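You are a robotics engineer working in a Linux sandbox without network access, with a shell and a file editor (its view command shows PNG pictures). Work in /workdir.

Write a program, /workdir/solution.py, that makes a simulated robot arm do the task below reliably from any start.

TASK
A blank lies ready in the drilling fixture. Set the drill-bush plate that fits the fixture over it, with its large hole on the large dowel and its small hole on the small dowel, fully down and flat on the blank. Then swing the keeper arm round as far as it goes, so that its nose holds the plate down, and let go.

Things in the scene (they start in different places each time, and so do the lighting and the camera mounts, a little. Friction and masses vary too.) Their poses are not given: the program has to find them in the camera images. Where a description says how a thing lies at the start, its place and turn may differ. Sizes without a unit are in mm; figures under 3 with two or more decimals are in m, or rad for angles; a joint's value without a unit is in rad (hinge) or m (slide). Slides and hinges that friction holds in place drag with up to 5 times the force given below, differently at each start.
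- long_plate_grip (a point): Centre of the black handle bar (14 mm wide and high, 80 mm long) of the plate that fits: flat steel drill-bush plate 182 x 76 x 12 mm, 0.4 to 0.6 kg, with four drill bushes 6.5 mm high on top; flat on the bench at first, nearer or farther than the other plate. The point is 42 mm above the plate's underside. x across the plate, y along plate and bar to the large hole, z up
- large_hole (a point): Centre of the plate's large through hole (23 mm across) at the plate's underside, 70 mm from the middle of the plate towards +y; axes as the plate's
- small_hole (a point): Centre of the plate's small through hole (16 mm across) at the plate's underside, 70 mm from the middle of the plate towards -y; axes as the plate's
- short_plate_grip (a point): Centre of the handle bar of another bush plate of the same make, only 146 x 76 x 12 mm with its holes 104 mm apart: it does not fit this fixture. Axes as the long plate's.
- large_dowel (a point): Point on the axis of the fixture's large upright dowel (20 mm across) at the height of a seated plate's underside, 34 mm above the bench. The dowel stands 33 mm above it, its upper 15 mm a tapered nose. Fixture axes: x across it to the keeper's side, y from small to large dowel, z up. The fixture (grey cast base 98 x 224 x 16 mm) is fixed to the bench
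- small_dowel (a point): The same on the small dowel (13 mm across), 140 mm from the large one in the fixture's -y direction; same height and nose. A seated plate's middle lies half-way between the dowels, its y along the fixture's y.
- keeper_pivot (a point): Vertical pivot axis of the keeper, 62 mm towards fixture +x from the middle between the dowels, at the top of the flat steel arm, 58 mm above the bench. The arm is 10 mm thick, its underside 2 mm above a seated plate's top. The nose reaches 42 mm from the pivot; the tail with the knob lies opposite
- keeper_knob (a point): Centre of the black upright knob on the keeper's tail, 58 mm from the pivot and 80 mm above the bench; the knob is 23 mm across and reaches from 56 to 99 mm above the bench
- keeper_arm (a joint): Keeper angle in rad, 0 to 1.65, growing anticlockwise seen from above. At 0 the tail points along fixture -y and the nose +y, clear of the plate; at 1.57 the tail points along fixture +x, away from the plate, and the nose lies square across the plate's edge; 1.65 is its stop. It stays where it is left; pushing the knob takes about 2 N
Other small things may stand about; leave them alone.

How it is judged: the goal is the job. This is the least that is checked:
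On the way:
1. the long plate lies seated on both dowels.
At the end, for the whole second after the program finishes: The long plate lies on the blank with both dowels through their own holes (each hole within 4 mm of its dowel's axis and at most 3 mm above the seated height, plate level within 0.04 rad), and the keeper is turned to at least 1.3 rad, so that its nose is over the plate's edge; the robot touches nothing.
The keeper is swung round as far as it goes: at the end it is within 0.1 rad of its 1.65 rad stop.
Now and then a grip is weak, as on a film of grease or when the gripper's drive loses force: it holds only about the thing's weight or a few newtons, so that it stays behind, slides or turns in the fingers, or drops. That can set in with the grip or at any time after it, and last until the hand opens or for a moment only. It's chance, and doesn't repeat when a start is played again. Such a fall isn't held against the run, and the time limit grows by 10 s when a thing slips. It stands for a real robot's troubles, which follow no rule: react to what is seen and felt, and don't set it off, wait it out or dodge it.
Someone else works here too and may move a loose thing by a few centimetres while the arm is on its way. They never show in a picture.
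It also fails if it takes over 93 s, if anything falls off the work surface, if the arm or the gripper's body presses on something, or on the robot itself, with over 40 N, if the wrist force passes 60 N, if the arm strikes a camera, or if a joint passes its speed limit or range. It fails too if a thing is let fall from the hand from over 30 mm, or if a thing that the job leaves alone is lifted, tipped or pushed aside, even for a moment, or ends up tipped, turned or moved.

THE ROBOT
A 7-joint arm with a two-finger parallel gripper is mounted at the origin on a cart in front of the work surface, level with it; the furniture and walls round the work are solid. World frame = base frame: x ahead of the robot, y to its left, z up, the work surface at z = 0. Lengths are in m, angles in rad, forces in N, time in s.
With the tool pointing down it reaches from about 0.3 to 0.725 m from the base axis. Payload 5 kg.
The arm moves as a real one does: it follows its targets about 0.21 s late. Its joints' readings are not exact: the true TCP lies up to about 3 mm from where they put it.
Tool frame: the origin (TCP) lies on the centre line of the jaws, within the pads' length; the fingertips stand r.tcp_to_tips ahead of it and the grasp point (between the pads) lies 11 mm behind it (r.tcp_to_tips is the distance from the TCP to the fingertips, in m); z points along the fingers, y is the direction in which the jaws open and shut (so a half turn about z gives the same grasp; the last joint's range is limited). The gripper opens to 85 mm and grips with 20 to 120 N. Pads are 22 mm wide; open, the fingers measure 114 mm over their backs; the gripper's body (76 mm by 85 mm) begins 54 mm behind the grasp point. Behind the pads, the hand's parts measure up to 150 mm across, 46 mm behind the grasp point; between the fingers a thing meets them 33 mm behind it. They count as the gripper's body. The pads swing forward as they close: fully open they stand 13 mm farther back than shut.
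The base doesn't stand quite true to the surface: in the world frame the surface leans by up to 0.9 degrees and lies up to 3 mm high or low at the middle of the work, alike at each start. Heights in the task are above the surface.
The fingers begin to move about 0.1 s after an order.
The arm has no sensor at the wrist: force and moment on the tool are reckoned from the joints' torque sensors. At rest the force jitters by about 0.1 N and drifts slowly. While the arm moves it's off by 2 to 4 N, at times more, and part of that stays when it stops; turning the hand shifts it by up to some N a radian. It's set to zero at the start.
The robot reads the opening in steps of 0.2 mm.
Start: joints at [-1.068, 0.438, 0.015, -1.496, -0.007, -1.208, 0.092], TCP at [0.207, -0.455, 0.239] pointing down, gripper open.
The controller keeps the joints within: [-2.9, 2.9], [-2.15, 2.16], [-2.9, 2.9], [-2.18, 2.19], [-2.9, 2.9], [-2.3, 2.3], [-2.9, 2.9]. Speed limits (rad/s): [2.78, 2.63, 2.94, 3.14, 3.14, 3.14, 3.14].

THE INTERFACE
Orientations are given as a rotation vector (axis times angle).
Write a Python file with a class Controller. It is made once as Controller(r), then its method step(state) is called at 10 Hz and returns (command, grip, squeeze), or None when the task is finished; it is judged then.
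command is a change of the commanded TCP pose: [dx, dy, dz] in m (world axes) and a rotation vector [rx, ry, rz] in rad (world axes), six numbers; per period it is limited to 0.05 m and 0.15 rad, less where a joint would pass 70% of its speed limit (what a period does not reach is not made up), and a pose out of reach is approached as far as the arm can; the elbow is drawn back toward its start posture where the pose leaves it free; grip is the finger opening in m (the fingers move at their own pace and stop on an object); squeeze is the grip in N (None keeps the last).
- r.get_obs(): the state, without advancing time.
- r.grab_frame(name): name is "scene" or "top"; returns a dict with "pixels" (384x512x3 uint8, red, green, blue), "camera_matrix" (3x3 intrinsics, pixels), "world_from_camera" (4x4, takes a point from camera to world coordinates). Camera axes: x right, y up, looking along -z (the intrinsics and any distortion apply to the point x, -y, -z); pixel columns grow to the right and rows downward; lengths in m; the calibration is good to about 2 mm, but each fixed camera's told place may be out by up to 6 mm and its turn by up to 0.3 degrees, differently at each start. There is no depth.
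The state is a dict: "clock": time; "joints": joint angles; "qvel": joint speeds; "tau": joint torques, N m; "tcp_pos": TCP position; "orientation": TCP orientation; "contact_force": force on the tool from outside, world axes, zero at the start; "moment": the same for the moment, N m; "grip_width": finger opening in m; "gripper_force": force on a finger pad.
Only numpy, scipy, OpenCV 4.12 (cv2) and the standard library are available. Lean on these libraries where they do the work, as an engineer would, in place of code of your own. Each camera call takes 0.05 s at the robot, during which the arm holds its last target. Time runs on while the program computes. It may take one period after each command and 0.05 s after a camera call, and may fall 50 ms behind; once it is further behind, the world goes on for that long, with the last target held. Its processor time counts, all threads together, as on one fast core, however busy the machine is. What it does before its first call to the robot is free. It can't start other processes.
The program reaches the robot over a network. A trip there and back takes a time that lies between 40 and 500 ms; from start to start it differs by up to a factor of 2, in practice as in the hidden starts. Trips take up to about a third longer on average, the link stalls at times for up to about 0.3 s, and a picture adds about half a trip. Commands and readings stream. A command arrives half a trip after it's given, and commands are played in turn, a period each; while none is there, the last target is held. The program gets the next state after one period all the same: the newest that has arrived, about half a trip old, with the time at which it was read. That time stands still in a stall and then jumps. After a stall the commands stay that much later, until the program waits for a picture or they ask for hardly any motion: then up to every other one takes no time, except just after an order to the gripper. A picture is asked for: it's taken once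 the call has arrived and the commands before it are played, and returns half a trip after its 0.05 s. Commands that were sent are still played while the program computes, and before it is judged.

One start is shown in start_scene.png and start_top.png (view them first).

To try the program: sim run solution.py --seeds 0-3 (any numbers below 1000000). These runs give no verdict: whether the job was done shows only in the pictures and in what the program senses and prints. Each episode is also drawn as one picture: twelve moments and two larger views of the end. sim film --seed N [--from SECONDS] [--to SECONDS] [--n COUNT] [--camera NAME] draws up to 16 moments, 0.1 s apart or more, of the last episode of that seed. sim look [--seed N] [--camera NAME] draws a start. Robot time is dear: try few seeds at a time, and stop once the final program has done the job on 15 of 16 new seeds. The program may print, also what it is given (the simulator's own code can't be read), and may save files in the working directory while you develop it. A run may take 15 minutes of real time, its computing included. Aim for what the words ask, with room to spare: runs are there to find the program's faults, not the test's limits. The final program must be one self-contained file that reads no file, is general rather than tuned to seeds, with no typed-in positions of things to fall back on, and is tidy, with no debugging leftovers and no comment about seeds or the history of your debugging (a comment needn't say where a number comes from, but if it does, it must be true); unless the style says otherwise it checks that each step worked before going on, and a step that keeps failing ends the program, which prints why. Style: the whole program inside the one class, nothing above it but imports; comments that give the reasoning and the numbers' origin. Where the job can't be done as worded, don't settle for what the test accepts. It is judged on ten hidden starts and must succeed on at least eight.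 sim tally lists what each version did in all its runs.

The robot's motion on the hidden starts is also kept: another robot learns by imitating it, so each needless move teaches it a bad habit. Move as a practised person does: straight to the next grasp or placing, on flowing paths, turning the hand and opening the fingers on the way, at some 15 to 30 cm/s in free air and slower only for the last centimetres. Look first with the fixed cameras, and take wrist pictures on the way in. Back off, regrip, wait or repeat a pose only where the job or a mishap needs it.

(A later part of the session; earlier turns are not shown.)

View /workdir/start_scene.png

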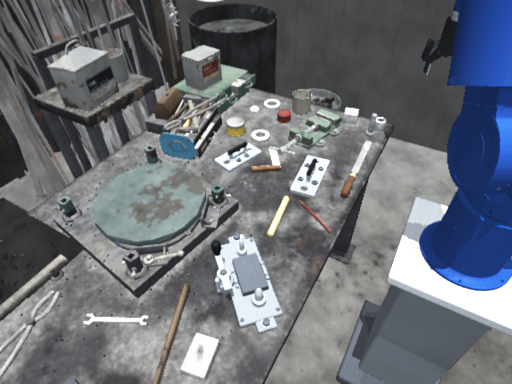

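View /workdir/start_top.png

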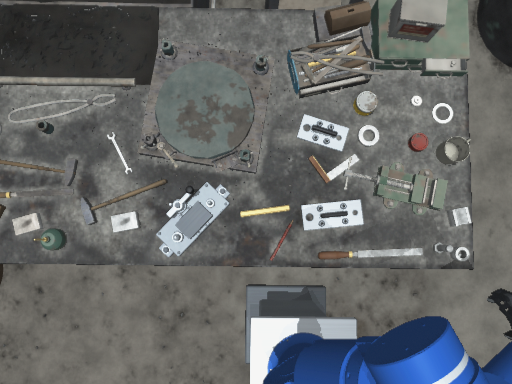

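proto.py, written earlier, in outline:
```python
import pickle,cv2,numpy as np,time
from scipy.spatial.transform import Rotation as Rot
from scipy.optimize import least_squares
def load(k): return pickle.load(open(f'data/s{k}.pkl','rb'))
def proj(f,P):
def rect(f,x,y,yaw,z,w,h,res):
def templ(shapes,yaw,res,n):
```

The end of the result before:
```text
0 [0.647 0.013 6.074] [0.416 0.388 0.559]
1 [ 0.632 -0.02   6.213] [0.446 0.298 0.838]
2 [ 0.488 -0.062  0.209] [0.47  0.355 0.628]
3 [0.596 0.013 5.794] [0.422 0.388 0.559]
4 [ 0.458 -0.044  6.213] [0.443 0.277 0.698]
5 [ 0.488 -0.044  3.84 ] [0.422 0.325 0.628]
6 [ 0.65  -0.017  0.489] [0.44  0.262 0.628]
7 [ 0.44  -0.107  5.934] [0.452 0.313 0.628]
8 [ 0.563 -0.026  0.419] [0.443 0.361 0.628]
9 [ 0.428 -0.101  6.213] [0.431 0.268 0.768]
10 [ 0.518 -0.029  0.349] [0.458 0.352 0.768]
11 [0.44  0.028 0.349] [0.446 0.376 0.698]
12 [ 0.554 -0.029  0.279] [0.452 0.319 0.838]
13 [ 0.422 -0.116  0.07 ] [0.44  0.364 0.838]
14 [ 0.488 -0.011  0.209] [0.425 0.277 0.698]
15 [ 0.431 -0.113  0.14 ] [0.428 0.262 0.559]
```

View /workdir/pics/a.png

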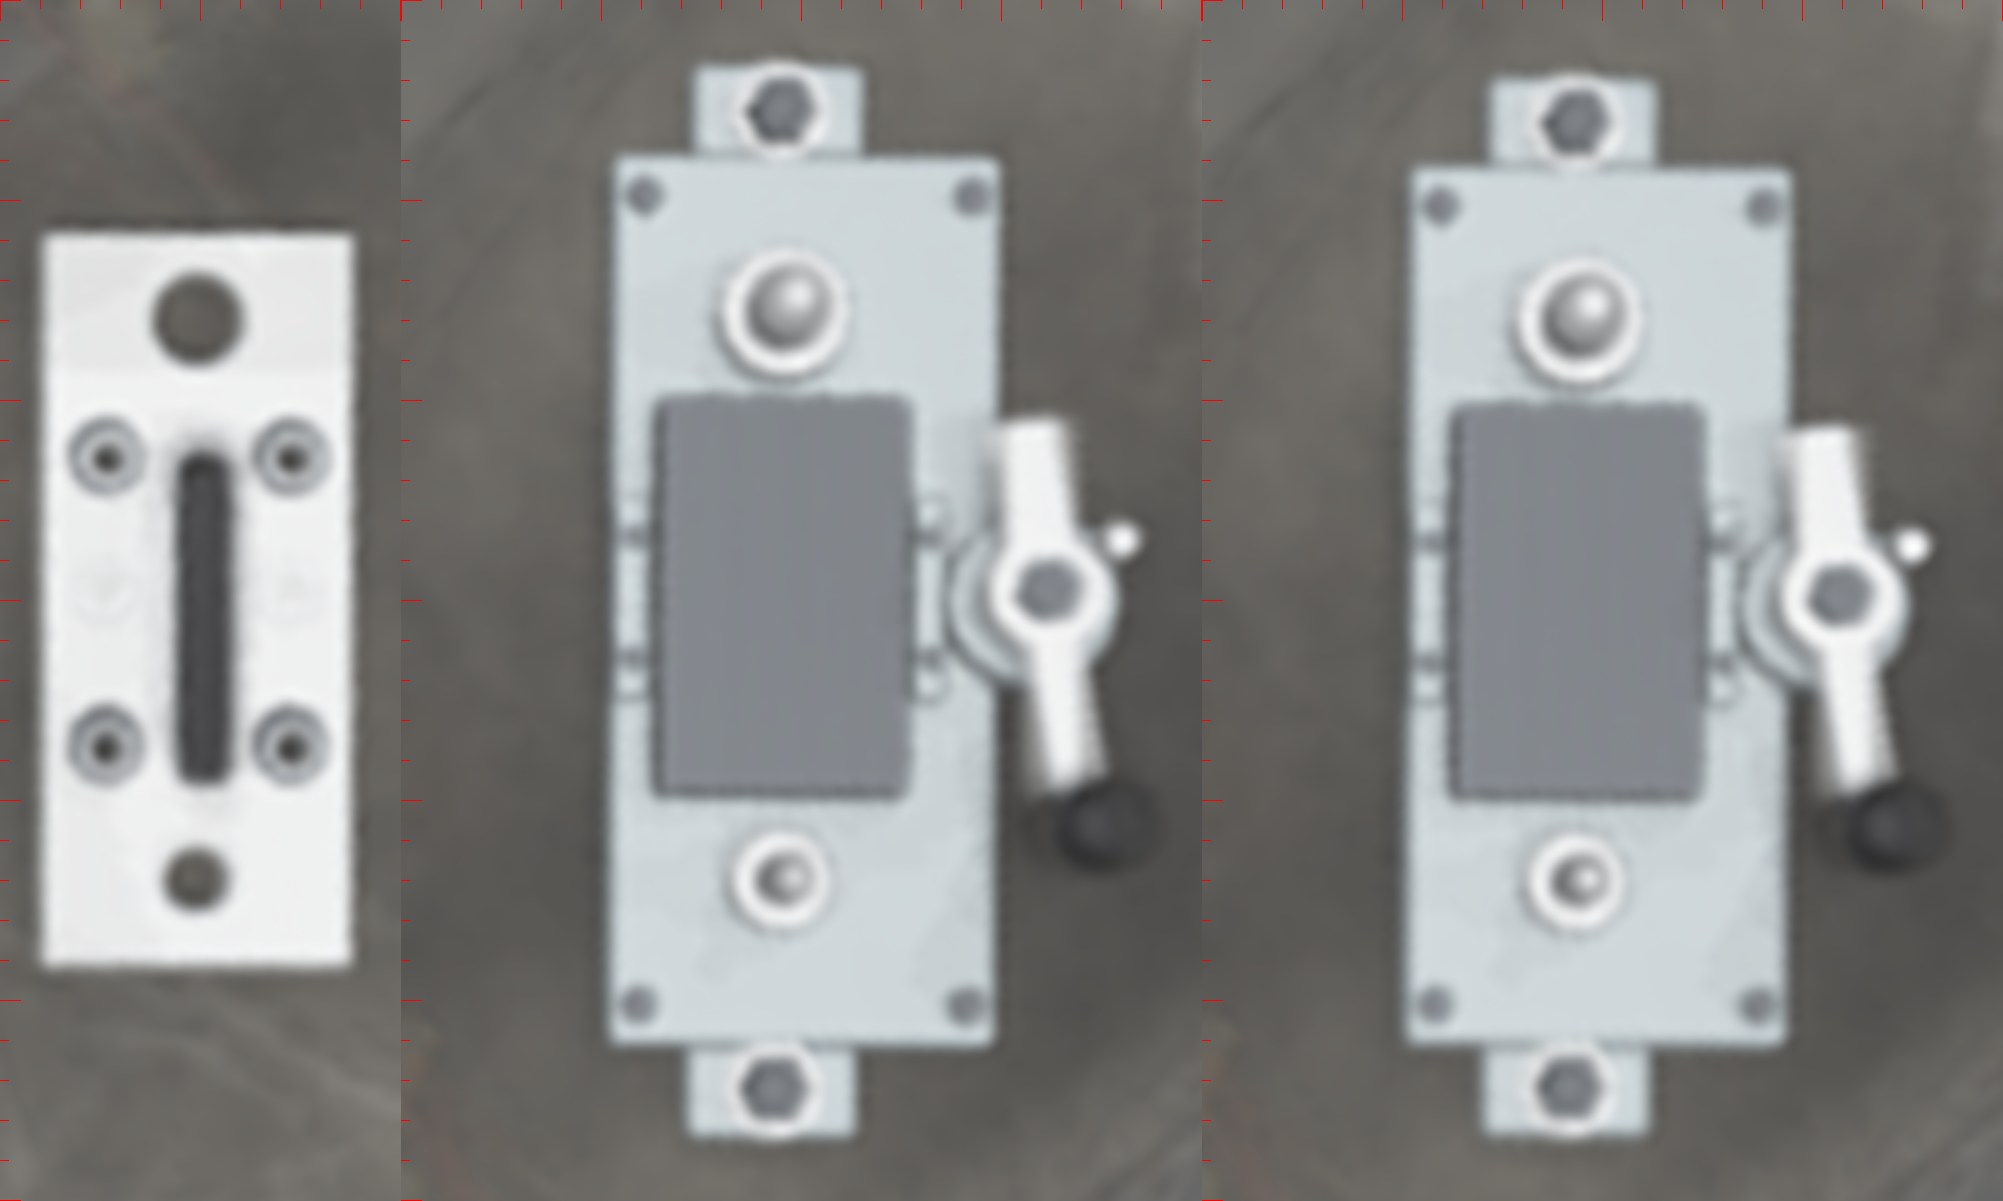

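```bash
cd /workdir; cat > vis.py <<'E'
import cv2
import numpy as np
from scipy.optimize import least_squares


class Vision:
    def models(self):
        P = self._prism
        self.plate_model = (
            [P(-1, 0, 0, 35, 49, 7, 40)]
            + [P(-1, x, y, 18.5, 18.5, 4, hides=False) for x in (-23, 23) for y in (-36, 36)]
            + [P(-1, x, y, 12, 18.5, 9) for x in (-23, 23) for y in (-36, 36)]
            + [P(-1, 0, 70, 12, 12, 11.5), P(-1, 0, -70, 12, 12, 8), P(1, 0, 0, 0, 12, 38, 91)])
        self.keeper_model = [P(-1, 0, -58, 56, 99, 11.5), P(-1, 0, 0, 60, 64, 8), P(0, 0, 0, 48, 58, 15),
                             P(1, 0, 27, 48, 58, 8, 15), P(1, 0, -30, 48, 58, 6.5, 18)]
        self.fixture_model = (
            [P(0, 0, 70, 34, 67, 9), P(0, 0, -70, 34, 67, 6), P(0, 62, 0, 0, 48, 20), P(-1, 0, 0, 22, 34, 32, 50)]
            + [P(-1, 8 + x, y, 16, 17, 4.5) for x in (-41, 41) for y in (-101, 101)]
            + [P(-1, 0, y, 12, 18, 8.5) for y in (-122, 122)]
            + [P(0, 0, y, 0, 10, 21, 11) for y in (-123, 123)]
            + [P(1, 8, 0, 0, 16, 49, 112)])

    @staticmethod
    def _prism(tone, x, y, low, high, half_x, half_y=None, hides=True):
        if half_y is None:
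            angle = np.linspace(0, 2 * np.pi, max(8, int(1.6 * half_x)), endpoint=False)
            normal = np.c_[np.cos(angle), np.sin(angle)]
            rim = hull = half_x * normal
        else:
            hull = np.array([[1, 1], [-1, 1], [-1, -1], [1, -1]]) * [half_x, half_y]
            rim, normal = [], []
            for a, b, n in zip(hull, np.roll(hull, -1, 0), ([0, 1], [-1, 0], [0, -1], [1, 0])):
                count = int(np.linalg.norm(b - a) / 5)
                rim += list(np.linspace(a, b, count + 2)[1:-1])
                normal += [n] * count
        lift = lambda points, z: np.c_[np.add(points, [x, y]), np.full(len(points), z)] / 1000
        return dict(tone=tone, top=lift(rim, high), drop=(high - low) / 1000, hides=hides,
                    normal=np.c_[normal, np.zeros(len(normal))],
                    corners=np.r_[lift(hull, low), lift(hull, high)])

    @staticmethod
    def _pose(position=(0, 0, 0), turn=(0, 0, 0)):
        pose = np.eye(4)
        pose[:3, :3] = cv2.Rodrigues(np.array(turn, float))[0]
        pose[:3, 3] = position
        return pose

    @staticmethod
    def _project(view, camera, pose, points):
        to_camera = np.linalg.solve(camera, pose)
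        p = (points @ to_camera[:3, :3].T + to_camera[:3, 3]) * [1, -1, -1] @ view["K"].T
        return p[..., :2] / p[..., 2:]

    @staticmethod
    def _sample(image, pixels):
        return cv2.remap(image, pixels.astype(np.float32), None, cv2.INTER_LINEAR)

    def _view(self, frame):
        rgb = frame["pixels"].astype(np.float32)
        arm = (rgb[..., 2] > 1.8 * rgb[..., 0] + 15) & (rgb[..., 2] > 1.35 * rgb[..., 1])
        return dict(grey=rgb.mean(2), K=frame["camera_matrix"], camera=frame["world_from_camera"],
                    hidden=cv2.dilate(arm.astype(np.uint8), np.ones((5, 5))))

    def _cover(self, mask, view, camera, pose, part):
        hull = cv2.convexHull(np.int32(16 * self._project(view, camera, pose, part["corners"])))
        cv2.fillConvexPoly(mask, hull, 1, shift=4)
        cv2.polylines(mask, [hull], True, 1, 2, shift=4)

    def _edges(self, view, camera, pose, model, mask):
        """Visible outline points: model points, pixels, image normals (to the brighter side), doubt in px."""
        eye = np.linalg.solve(pose, camera)[:3, 3]
        found = []
        for part in model:
            if part["tone"]:
                facing = ((eye - part["top"]) * part["normal"]).sum(1) > 0
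                points = part["top"] - np.outer(facing, [0, 0, part["drop"] * (0.5 if part["tone"] > 0 else 1)])
                tangent = part["normal"][:, [1, 0, 2]] * [-1e-3, 1e-3, 0]
                pixels, ahead, top = self._project(view, camera, pose, np.array([points, points + tangent, part["top"]]))
                normal = (ahead - pixels)[:, ::-1] * [part["tone"], -part["tone"]]
                normal /= np.linalg.norm(normal, axis=1, keepdims=True)
                doubt = 0.3 + np.abs(((top - pixels) * normal).sum(1)) * (1 if part["tone"] > 0 else 0.15)
                seen = self._sample(1 - mask, pixels[None])[0] > 0
                found.append(np.c_[points, pixels, normal, doubt][seen])
            if part["hides"]:
                self._cover(mask, view, camera, pose, part)
        return np.split(np.vstack(found), [3, 5, 7], axis=1)

    def _slopes(self, view, pixels, normals, offsets):
        at = pixels[:, None] + normals[:, None] * offsets[:, None]
        half = 0.6 * normals[:, None]
        return self._sample(view["grey"], at + half) - self._sample(view["grey"], at - half)

    def _search(self, view, model, height, plane, half, yaws, cell):
        """Best (score, pose) of the model lying in the given plane, within +-half of its origin."""
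        margin = int(0.14 / cell)
        nx, ny = (int(h / cell) + margin for h in half)
        level = plane @ self._pose((0, 0, height))
        corners = np.array([[-nx, -ny], [nx, -ny], [nx, ny], [-nx, ny]], np.float32)
        pixels = self._project(view, view["camera"], level, np.c_[corners * cell, np.zeros(4)])
        warp = cv2.getPerspectiveTransform(np.float32(pixels), corners + np.float32([nx, ny]))
        size = (2 * nx + 1, 2 * ny + 1)
        flat = cv2.warpPerspective(cv2.GaussianBlur(view["grey"], (0, 0), 0.7), warp, size, borderMode=cv2.BORDER_REPLICATE)
        slope = np.dstack(cv2.Sobel(flat, -1, *d, scale=0.125) for d in ((1, 0), (0, 1))) if 0 else np.dstack([cv2.Sobel(flat, -1, *d, scale=0.125) for d in ((1, 0), (0, 1))])
        slope /= np.linalg.norm(slope, axis=2, keepdims=True) + 12
        slope[cv2.warpPerspective(view["hidden"], warp, size) > 0] = 0
        best = []
        for yaw in yaws:
            pose = plane @ self._pose(turn=(0, 0, yaw))
            _, pixels, normals, _ = self._edges(view, view["camera"], pose, model, np.zeros_like(view["hidden"]))
            at, ahead = cv2.perspectiveTransform(np.array([pixels, pixels + normals[:, ::-1] * [-1, 1]]), warp)
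            normals = (ahead - at)[:, ::-1] * [-1, 1]
            normals /= np.linalg.norm(normals, axis=1, keepdims=True) * len(at)
            col, row = np.clip(np.rint(at - [nx, ny]).astype(int) + margin, 0, 2 * margin).T
            template = np.zeros((2 * margin + 1, 2 * margin + 1, 2), np.float32)
            np.add.at(template, (row, col), normals)
            _, score, _, peak = cv2.minMaxLoc(cv2.matchTemplate(slope, template, cv2.TM_CCORR))
            shift = (np.array(peak) + margin - [nx, ny]) * cell
            best.append((score, plane @ self._pose((*shift, 0), (0, 0, yaw))))
        self.dbg = best
        return max(best, key=lambda b: b[0])

    def _fit(self, views, models, layout, sigma, reaches=(4, 3, 2, 1.5)):
        """layout(x) -> cameras, poses[view][model]."""
        sigma = np.array(sigma, float)
        x = np.zeros(len(sigma))
        for reach in reaches:
            cameras, poses = layout(x * sigma)
            offsets = np.arange(-reach - 0.5, reach + 0.6, 0.25)
            matches, tally = [], np.zeros((len(views), len(models), 2))
            for v, view in enumerate(views):
                mask = view["hidden"].copy()
                for m, model in enumerate(models):
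                    points, pixels, normals, doubt = self._edges(view, cameras[v], poses[v][m], model, mask)
                    if not len(points):
                        continue
                    slopes = self._slopes(view, pixels, normals, offsets)
                    before, here, after = slopes[:, :-2], slopes[:, 1:-1], slopes[:, 2:]
                    merit = np.where((here >= before) & (here > after) & (here > 8),
                                     np.sqrt(np.abs(here)) * np.exp(-0.5 * (offsets[1:-1] / reach) ** 2), 0)
                    ok = merit.max(1) > 0
                    pick = (np.flatnonzero(ok), merit.argmax(1)[ok])
                    a, b, c = before[pick], here[pick], after[pick]
                    shift = offsets[1:-1][pick[1]] + 0.125 * (a - c) / (a - 2 * b + c)
                    doubt = doubt[ok, 0]
                    tally[v, m] = np.sum(np.abs(shift) < 0.5 + doubt), len(points)
                    matches.append((v, m, points[ok], normals[ok],
                                    (pixels[ok] * normals[ok]).sum(1) + shift, doubt + 4 / b))

            def residuals(x):
                cameras, poses = layout(x * sigma)
                miss = np.concatenate([np.zeros(0)] + [
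                    ((self._project(views[v], cameras[v], poses[v][m], points) * normals).sum(1) - target) / doubt
                    for v, m, points, normals, target, doubt in matches])
                return np.r_[x, 0.5 * reach * np.arcsinh(miss / (0.7*reach))]

            result = least_squares(residuals, x, max_nfev=3, method="trf", x_scale=10.)
            x = result.x
        self.matches = matches
        spread = sigma * np.sqrt(np.diag(np.linalg.inv(result.jac.T @ result.jac)))
        return x * sigma, spread, tally

    def survey(self, frames):
        views = [self._view(f) for f in frames]
        P = self._pose
        yaws = np.radians(np.arange(0, 360, 5))
        area = P((0.5, 0.1, 0))
        s1, plate = self._search(views[0], self.plate_model, 0.012, area, (0.22, 0.45), yaws, 0.004)
        d1=self.dbg
        s2, fixture = self._search(views[0], self.fixture_model, 0.016, area, (0.22, 0.45), yaws, 0.004)
        d2=self.dbg
        return views, plate, fixture, d1, d2
E
cat > t1.py <<'E'
from vis import *; from proto import load; import time
cv2.setNumThreads(1)
V=Vision();V.models()
yaw=lambda T:np.arctan2(T[1,0],T[0,0])
for k in range(16):
    d=load(k);t=time.process_time()
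    views,p,f,d1,d2=V.survey([d['top'],d['scene']])
    o=[]
    for T,dd in((p,d1),(f,d2)):
        o+=[*T[:2,3],yaw(T),max(s for s,_ in dd),max(s for s,Q in dd if abs(np.angle(np.exp(1j*(yaw(Q)-yaw(T)))))>.4 ),max([0]+[s for s,Q in dd if np.linalg.norm(Q[:3,3]-T[:3,3])>.05])]
    print(k,np.round(o,2),time.process_time()-t)
E
python3 t1.py
```

```text
0 [ 0.65  0.01 -0.17  0.71  0.7   0.49  0.41  0.38  0.52  0.54  0.29  0.24] 0.6566052219999999
1 [ 0.63 -0.02 -0.09  0.69  0.68  0.46  0.44  0.29  0.87  0.42  0.25  0.24] 0.7102324109999998
2 [ 0.49 -0.06  0.17  0.76  0.75  0.49  0.46  0.35  0.61  0.59  0.32  0.29] 0.6568138090000004
3 [ 0.6   0.01 -0.52  0.68  0.67  0.44  0.42  0.38  0.61  0.44  0.25  0.21] 0.68216169
4 [ 0.46 -0.04 -0.09  0.73  0.73  0.46  0.44  0.27  0.7   0.52  0.3   0.26] 0.6696991730000001
5 [ 0.65 -0.06 -0.09  0.73  0.71  0.48  0.42  0.32  0.61  0.58  0.31  0.24] 0.647792237
6 [ 0.65 -0.02  0.52  0.74  0.73  0.46  0.44  0.26  0.61  0.56  0.31  0.21] 0.676577838
7 [ 0.44 -0.11 -0.35  0.74  0.73  0.47  0.45  0.31  0.61  0.56  0.27  0.22] 0.6451293060000003
8 [ 0.56 -0.03  0.44  0.71  0.69  0.32  0.44  0.36  0.61  0.52  0.25  0.22] 0.6600105699999999
9 [ 0.43 -0.1   0.    0.74  0.73  0.3   0.42  0.26  0.79  0.55  0.29  0.28] 0.6859500650000001
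10 [ 0.52 -0.03  0.35  0.73  0.73  0.44  0.45  0.35  0.79  0.55  0.34  0.23] 0.6737400079999993
11 [0.44 0.03 0.35 0.73 0.72 0.41 0.44 0.37 0.7  0.46 0.25 0.21] 0.6699215400000007
12 [ 0.55 -0.03  0.26  0.78  0.77  0.49  0.44  0.32  0.79  0.51  0.3   0.25] 0.6698561410000003
13 [ 0.42 -0.12  0.09  0.66  0.65  0.46  0.44  0.36  0.79  0.55  0.3   0.23] 0.6547072729999996
14 [ 0.49 -0.01  0.17  0.76  0.75  0.32  0.42  0.28  0.7   0.56  0.32  0.24] 0.6817087470000001
15 [ 0.43 -0.11  0.17  0.7   0.68  0.46  0.42  0.26  0.61  0.46  0.28  0.25] 0.673683135000001
```

```bash
cd /workdir; cat > t2.py <<'E'
from vis import *; from proto import load; import time,pickle
cv2.setNumThreads(1);np.set_printoptions(suppress=True,linewidth=200)
V=Vision();V.models();P=V._pose
def joint(views,plate,fixture):
    def layout(x):
        cams=[v['camera']@P(x[i:i+3],x[i+3:i+6]) for v,i in zip(views,(0,6))]
        S=P((.5,.1,x[12]),(x[13],x[14],0))@P((-.5,-.1,0))
        F=S@fixture@P((x[15],x[16],0),(0,0,x[17]))
        return cams,[[S@plate@P((x[18],x[19],0),(0,0,x[20])),F@P((.062,0,0),(0,0,.1+x[21])),F]]*2
    models=[V.plate_model,V.keeper_model,V.fixture_model]
    sig=([.0035]*3+[.002]*3)*2+[.002,.008,.008]+[.02,.02,.1]*2+[.1]
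    x,sp,tally=V._fit(views,models,layout,sig,(5,4,3,2,1.5))
    return x,sp,tally,layout(x),models
def draw(view,cam,poses,models,c,r=70,z=5):
    im=cv2.cvtColor(np.clip(view['grey'],0,255).astype('u1'),cv2.COLOR_GRAY2BGR)
    im[view['hidden']>0,0]=200
    u=V._project(view,cam,c,np.zeros((1,3)))[0].round().astype(int)
    im=cv2.warpAffine(im,np.array([[z,0,-z*(u[0]-r)],[0,z,-z*(u[1]-r)]],float),(2*r*z,2*r*z),flags=cv2.INTER_CUBIC)
    mask=view['hidden'].copy()
    for T,m in zip(poses,models):
        _,px,n,d=V._edges(view,cam,T,m,mask)
        for p in px: cv2.circle(im,tuple(((p-u+r)*z).round().astype(int)),1,(0,0,255),-1)
    return im
if __name__=='__main__':
  X=[];ims=[]
  for k in range(16):
    d=load(k)
    views,p,f,d1,d2=V.survey([d['top'],d['scene']]);t=time.process_time()
    x,sp,tally,(cams,poses),models=joint(views,p,f)
    print(k,(x[:15]*1e3).round(1),x[21].round(2),(tally[...,0]/tally[...,1]).round(2).ravel(),round(time.process_time()-t,2));X.append(x)
    if k in(1,11):ims.append(np.hstack([draw(views[v],cams[v],poses[v],models,poses[v][m],r,z) for v,m,r,z in((0,0,35,8),(0,2,56,5),(1,0,35,8),(1,2,70,4))]))
  print((np.mean(X,0)*1e3).round(1),(np.std(X,0)*1e3).round(1),(sp*1e3).round(1),sep='\n')
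  cv2.imwrite('pics/a.png',np.vstack(ims))
E
python3 t2.py
```

View /workdir/pics/a.png

```text
0 [ 1.6 -2.4 -0.8 -1.1 -0.8  0.2 -3.2  1.8  2.3  0.4  1.3 -0.7 -0.6 -6.3  7.5] -0.1 [0.98 0.96 0.95 0.82 0.76 0.95] 0.52
1 [ 4.4  3.6  3.1  1.6 -1.6  0.6  0.3 -0.4  8.5  0.  -0.5 -0.6 -3.  -6.5  6.6] 0.06 [0.96 0.94 0.99 0.83 0.89 0.85] 0.72
2 [ -0.1   1.1  -0.8   1.5   0.4  -0.5   1.2   2.    3.1  -0.   -0.2   0.4  -0.9 -14.5   9.3] -0.01 [0.96 0.89 0.98 0.92 0.68 0.87] 0.48
3 [ 0.4 -1.9 -2.9 -0.4  0.1  0.6 -1.7  5.5  4.7  1.5  0.2 -0.6 -1.3 -8.7  8.1] 0.04 [0.98 0.98 0.88 0.85 0.74 0.86] 0.52
4 [  0.6   1.7  -0.1   1.2   0.    0.2   1.3   0.5   2.7  -0.5  -0.6  -0.2  -0.8 -14.4   3.5] 0.1 [0.97 0.96 0.97 0.8  0.8  0.93] 0.49
5 [  2.2   1.6   4.    1.1  -0.7   3.5  -0.2  -1.4   2.5  -1.   -1.9  -3.   -1.6 -11.9  11.6] -0.02 [0.96 0.94 0.99 0.81 0.85 0.94] 0.48
6 [ 0.5 -0.9  1.  -0.7 -0.3 -1.6 -1.3  2.9  2.6  0.9  2.   0.7 -1.6 -8.1  5.7] -0.01 [1.   1.   0.95 0.92 0.88 0.92] 0.49
7 [  2.3   2.5   2.6   1.1  -0.4   1.9   0.5  -0.9   4.   -0.4  -1.3  -1.7  -1.6 -14.2   6. ] 0.1 [0.97 0.94 0.97 0.73 0.6  0.91] 0.46
8 [ 1.4  0.2  0.7  0.5  0.3  0.1 -0.8 -0.6  1.3  0.3  0.2 -0.2 -0.4 -8.1 14. ] 0.04 [0.96 0.94 0.96 0.93 0.8  0.9 ] 0.48
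9 [  1.4   2.2  -1.8   1.5  -0.2   0.8   1.4  -0.    4.   -0.7  -0.8  -0.8  -0.4 -16.4   6.8] -0.06 [0.98 0.96 0.96 0.77 0.77 0.91] 0.47
10 [ 1.7 -3.   0.3 -1.  -0.1  0.7 -3.8  2.5  2.7  0.8  0.5 -0.5 -1.2 -8.8  5.2] 0.09 [0.99 0.91 0.99 0.87 0.88 0.91] 0.46
11 [  1.1   1.8  -0.7   1.1  -0.2  -0.4   1.1  -0.6   2.5  -0.2   0.4  -0.2  -0.3 -12.1  14.2] 0.08 [0.97 0.91 0.92 0.88 0.79 0.84] 0.49
12 [  4.1   0.6   1.6  -0.1  -1.1   1.7  -1.7  -1.    5.2  -0.3  -0.3  -1.6  -1.5 -14.    2.7] -0.09 [0.94 0.94 0.97 0.88 0.79 0.9 ] 0.52
13 [ 2.7  1.  -1.2  1.6 -0.1 -1.  -0.6  0.6  5.   0.5  0.1  1.4 -1.  -5.9  9.2] 0.05 [0.97 0.89 0.96 0.88 0.83 0.88] 0.52
14 [  2.3  -2.5  -0.6  -0.2  -0.3   0.5  -3.5   0.8   1.9  -0.1   0.6  -0.3  -0.3 -13.6  10.3] 0.1 [0.97 0.96 0.98 0.85 0.79 0.92] 0.53
15 [ 4.  -0.1 -0.3  0.7 -1.  -1.6 -2.4  2.3  7.3  1.   1.5  1.3 -2.1 -7.4  9.7] 0.09 [0.98 0.98 0.94 0.8  0.73 0.86] 0.77
[  1.9   0.4   0.2   0.5  -0.4   0.4  -0.8   0.9   3.8   0.1   0.1  -0.4  -1.2 -10.7   8.2  -0.5  -3.3  -0.9   0.6  -2.1  -6.9  27.4]
[ 1.3  1.9  1.8  0.9  0.5  1.3  1.7  1.8  1.9  0.7  1.   1.1  0.7  3.4  3.2  3.   3.1 25.3  3.7  2.2 25.1 66.1]
[2.7 2.8 2.1 1.7 1.7 1.5 2.8 2.5 2.4 1.8 1.7 1.7 1.6 2.7 3.9 2.9 2.9 2.1 2.9 2.9 2.9 8.1]
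```

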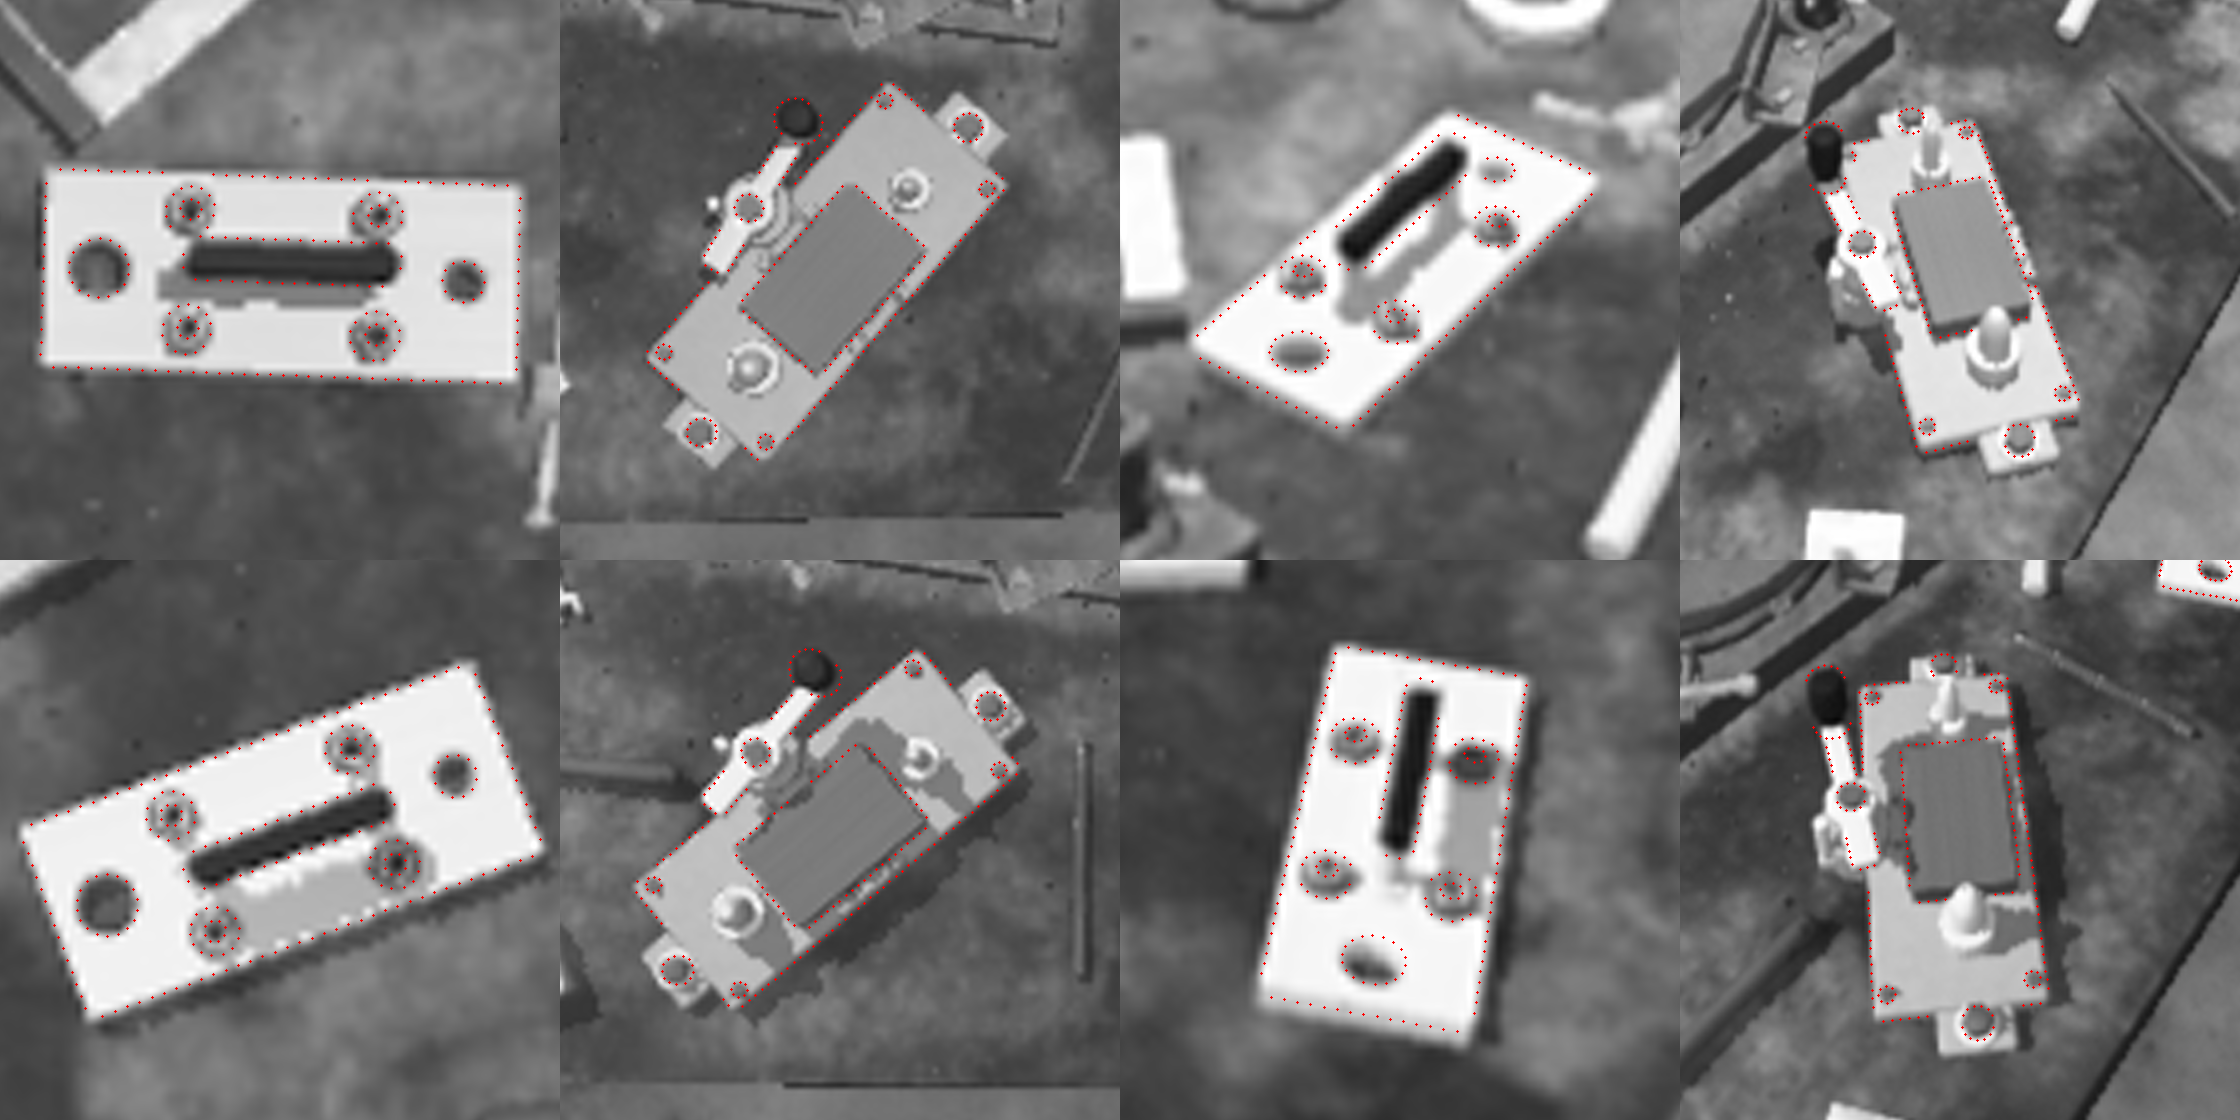

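```bash
cd /workdir; mkdir -p logs; python3 - <<'E'
s=open('vis.py').read()
s=s.replace("[P(-1, 0, 0, 35, 49, 7, 40)]","[P(-1, 0, 0, 39, 45, 6.5, 40)]")
a=s.index("            def residuals(x):");b=s.index("    def survey")
s=s[:a]+'''            def misses(x):
                cameras, poses = layout(x * sigma)
                return np.concatenate([np.zeros(1)] + [
                    ((self._project(views[v], cameras[v], poses[v][m], points) * normals).sum(1) - target) / doubt
                    for v, m, points, normals, target, doubt in matches])

            jacobian = approx_fprime(x, misses, 1e-4).reshape(-1, len(x))
            at_zero = misses(x) - jacobian @ x
            for _ in range(4):
                weight = 0.5 / (1 + ((at_zero + jacobian @ x) / (0.7 * reach)) ** 2)
                information = np.eye(len(x)) + jacobian.T * weight @ jacobian
                x = -np.linalg.solve(information, jacobian.T @ (weight * at_zero))
        spread = sigma * np.sqrt(np.diag(np.linalg.inv(information)))
        return x * sigma, spread, tally

'''+s[b:]
s=s.replace("import least_squares","import approx_fprime")
open('vis.py','w').write(s)
E
python3 t2.py | tail -6
cat > exp1.py <<'E'
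import sys,pickle,os;sys.path.insert(0,'/workdir')
import numpy as np,cv2
from scipy.spatial.transform import Rotation as Rot
from t2 import V,P,joint
class Controller:
    def __init__(s,r):
        s.r=r;s.log=[];s.fr=[];s.g=s.run();s.grip=.085;s.sq=50;s.tag=''
        s.name='logs/e%d.pkl'%len(os.listdir('logs'))
    def step(s,st):
        s.st=st;o=next(s.g,None)
        s.log.append((s.tag,st,s.T.copy(),s.grip))
        if o is None: pickle.dump((s.log,s.fr),open(s.name,'wb'));print(s.name)
        return o
    def grab(s,n):
        f=s.r.grab_frame(n);s.st=s.r.get_obs();s.fr.append((s.tag,n,f,s.st));return f
    def cmd(s,T):
        d=np.r_[T[:3,3]-s.T[:3,3],Rot.from_matrix(T[:3,:3]@s.T[:3,:3].T).as_rotvec()];s.T=T.copy();return d,s.grip,s.sq
    def glide(s,*goals,ov=.5):
        legs=[];t=0;A=s.T;T0=s.T
        for B in goals:
            dp=B[:3,3]-A[:3,3];dr=Rot.from_matrix(B[:3,:3]@A[:3,:3].T).as_rotvec();L=np.linalg.norm(dp)
            D=max(L/.18,2.6*L**.5,np.linalg.norm(dr)*1.4,.2);t0=max(0,t-ov);legs.append((t0,D,dp,dr));t=max(t,t0+D);A=B
        for u in np.arange(.1,t+.099,.1):
            T=T0.copy()
            for t0,D,dp,dr in legs:
                a=np.clip((u-t0)/D,0,1);a=a**3*(10-15*a+6*a*a);T[:3,3]+=a*dp;T[:3,:3]=Rot.from_rotvec(a*dr).as_matrix()@T[:3,:3]
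            yield s.cmd(T)
    def wait(s,n):
        for _ in range(n): yield s.cmd(s.T)
    def run(s):
        s.T=P(s.st['tcp_pos'],s.st['orientation'])
        views,p,f,_,_=V.survey([s.grab('top'),s.grab('scene')])
        x,sp,tally,(cams,poses),models=joint(views,p,f)
        plate,keeper,fix=poses[0]
        if plate[1,1]<0: plate=plate@P(turn=(0,0,np.pi))
        s.fr.append(('model',cams,plate,keeper,fix))
        H=np.array([[0,-1,0,0],[-1,0,0,0],[0,0,-1,.032],[0,0,0,1.]])
        up=lambda T,h:P((0,0,h))@T
        G=plate@H;s.grip=.05;s.tag='approach'
        yield from s.glide(up(G,.13),up(G,.05),ov=.9)
        s.grab('scene');s.grab('top')
        s.tag='down';yield from s.glide(G);s.tag='close';s.grip=0;yield from s.wait(12)
        s.tag='press'
        for i in range(12):
            if s.st['contact_force'][2]>15:break
            yield s.cmd(up(s.T,-.0003))
        yield from s.wait(5)
        S=fix@P((0,0,.034))@H;s.tag='carry'
        yield from s.glide(up(G,.12),up(S,.085),up(S,.052),ov=.55)
        s.tag='hover';s.grab('scene');s.grab('top');yield from s.wait(5);s.grab('scene')
        s.tag='insert'
        yield from s.glide(up(S,.036));f0=s.st['contact_force']
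        for i in range(45):
            if np.linalg.norm(s.st['contact_force']-f0)>10:break
            yield s.cmd(up(s.T,-.001))
        s.tag='stop';yield from s.wait(8);s.grab('scene');s.grab('top')
        s.grip=.04;s.tag='open';yield from s.wait(8)
        s.tag='up';yield from s.glide(up(s.T,.06));s.grab('scene');s.grab('top')
E
sim run exp1.py --seeds 5-5
```

```text
13 [ 2.3  1.1 -1.6  1.3 -0.4 -1.  -0.2  0.7  4.7  0.3  0.4  1.  -0.8 -6.2  7.9] 0.05 [0.96 0.89 0.95 0.89 0.81 0.87] 0.06
14 [  2.   -2.5  -0.5  -0.3  -0.4   0.2  -3.4   0.7   1.4  -0.3   0.8  -0.2  -0.2 -13.1   8.1] 0.1 [0.97 0.96 0.98 0.88 0.79 0.93] 0.06
15 [ 3.3 -0.4 -0.3  0.5 -1.1 -1.7 -2.3  2.1  6.1  0.7  1.7  1.4 -1.8 -7.   7.8] 0.08 [0.98 0.98 0.93 0.78 0.69 0.85] 0.06
[  1.6   0.2   0.2   0.5  -0.4   0.4  -0.8   0.8   3.2  -0.1   0.1  -0.4  -1.  -10.5   7.4  -0.4  -3.   -0.8   0.4  -1.8 -12.   25.8]
[ 1.2  1.9  1.7  0.9  0.5  1.4  1.7  1.7  1.7  0.7  1.1  1.1  0.6  3.5  3.1  2.9  2.9 25.3  3.6  2.1 25.1 65.4]
[2.8 2.8 2.1 1.7 1.7 1.5 2.8 2.5 2.4 1.8 1.7 1.7 1.6 2.6 4.  2.9 2.9 2.1 2.9 2.9 2.9 8. ]
seed 5: stopped at 14.71 s: the force at the wrist passed 60 N (14.71 s, 0.73 s of it while the program computed)
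  peaks (forces smoothed over 0.04 s; joint_speed as a share of its limit): {'wrist_N': 60.57, 'joint_speed': 0.43}
seed 5 drawn, picture: /workdir/pics/film_17_5.png
1 run
```

View /workdir/pics/film_17_5.png

```bash
cd /workdir; ls logs; sim film --seed 5 --from 10 --to 14.7 --n 12
```

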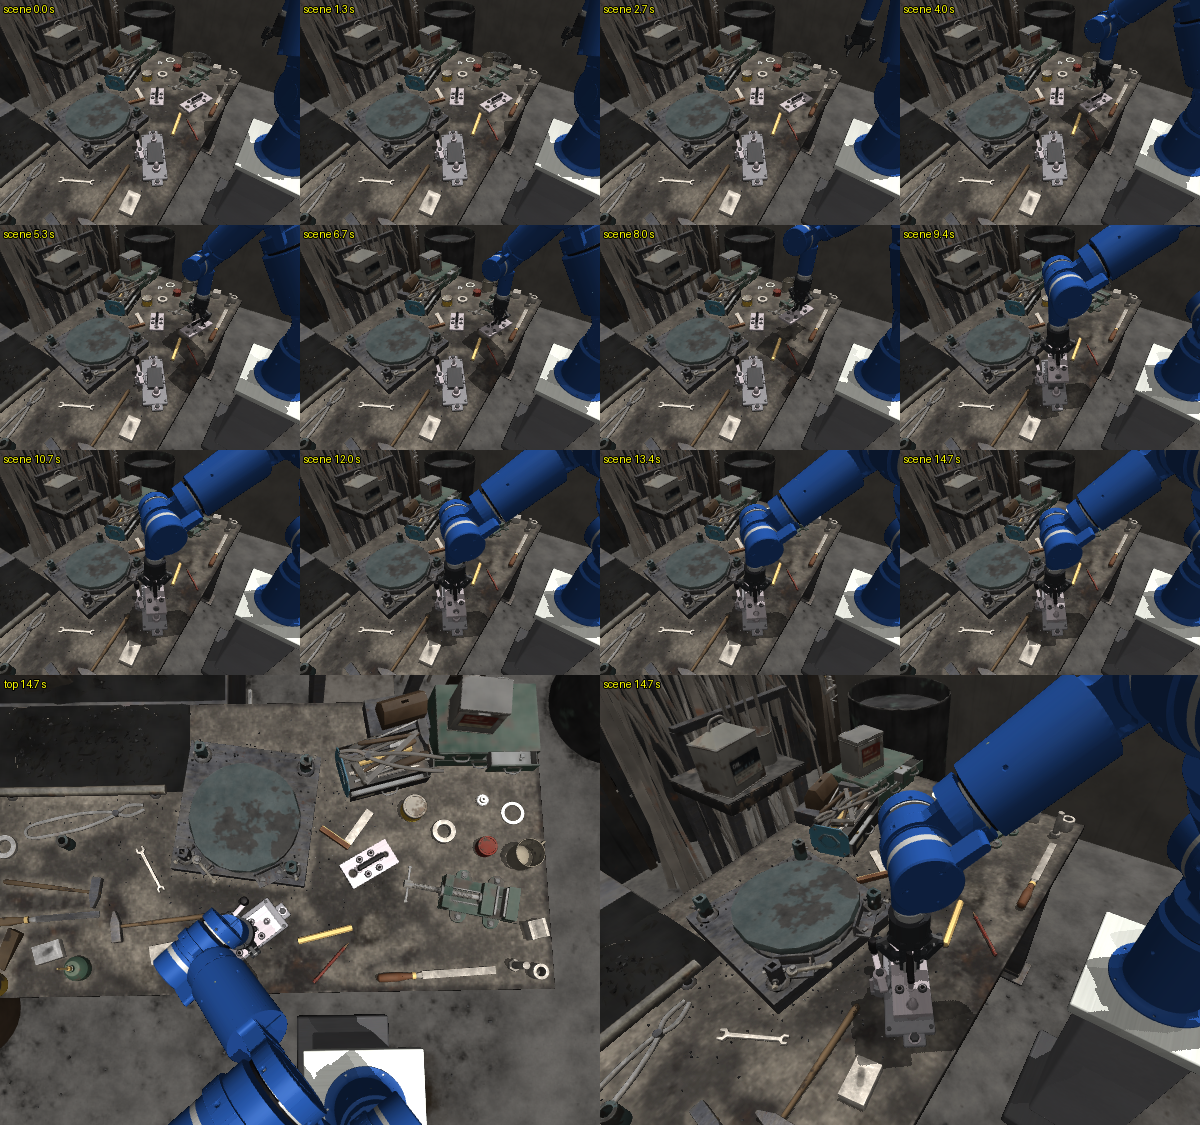

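```text
picture: /workdir/pics/part_0_5.png
```

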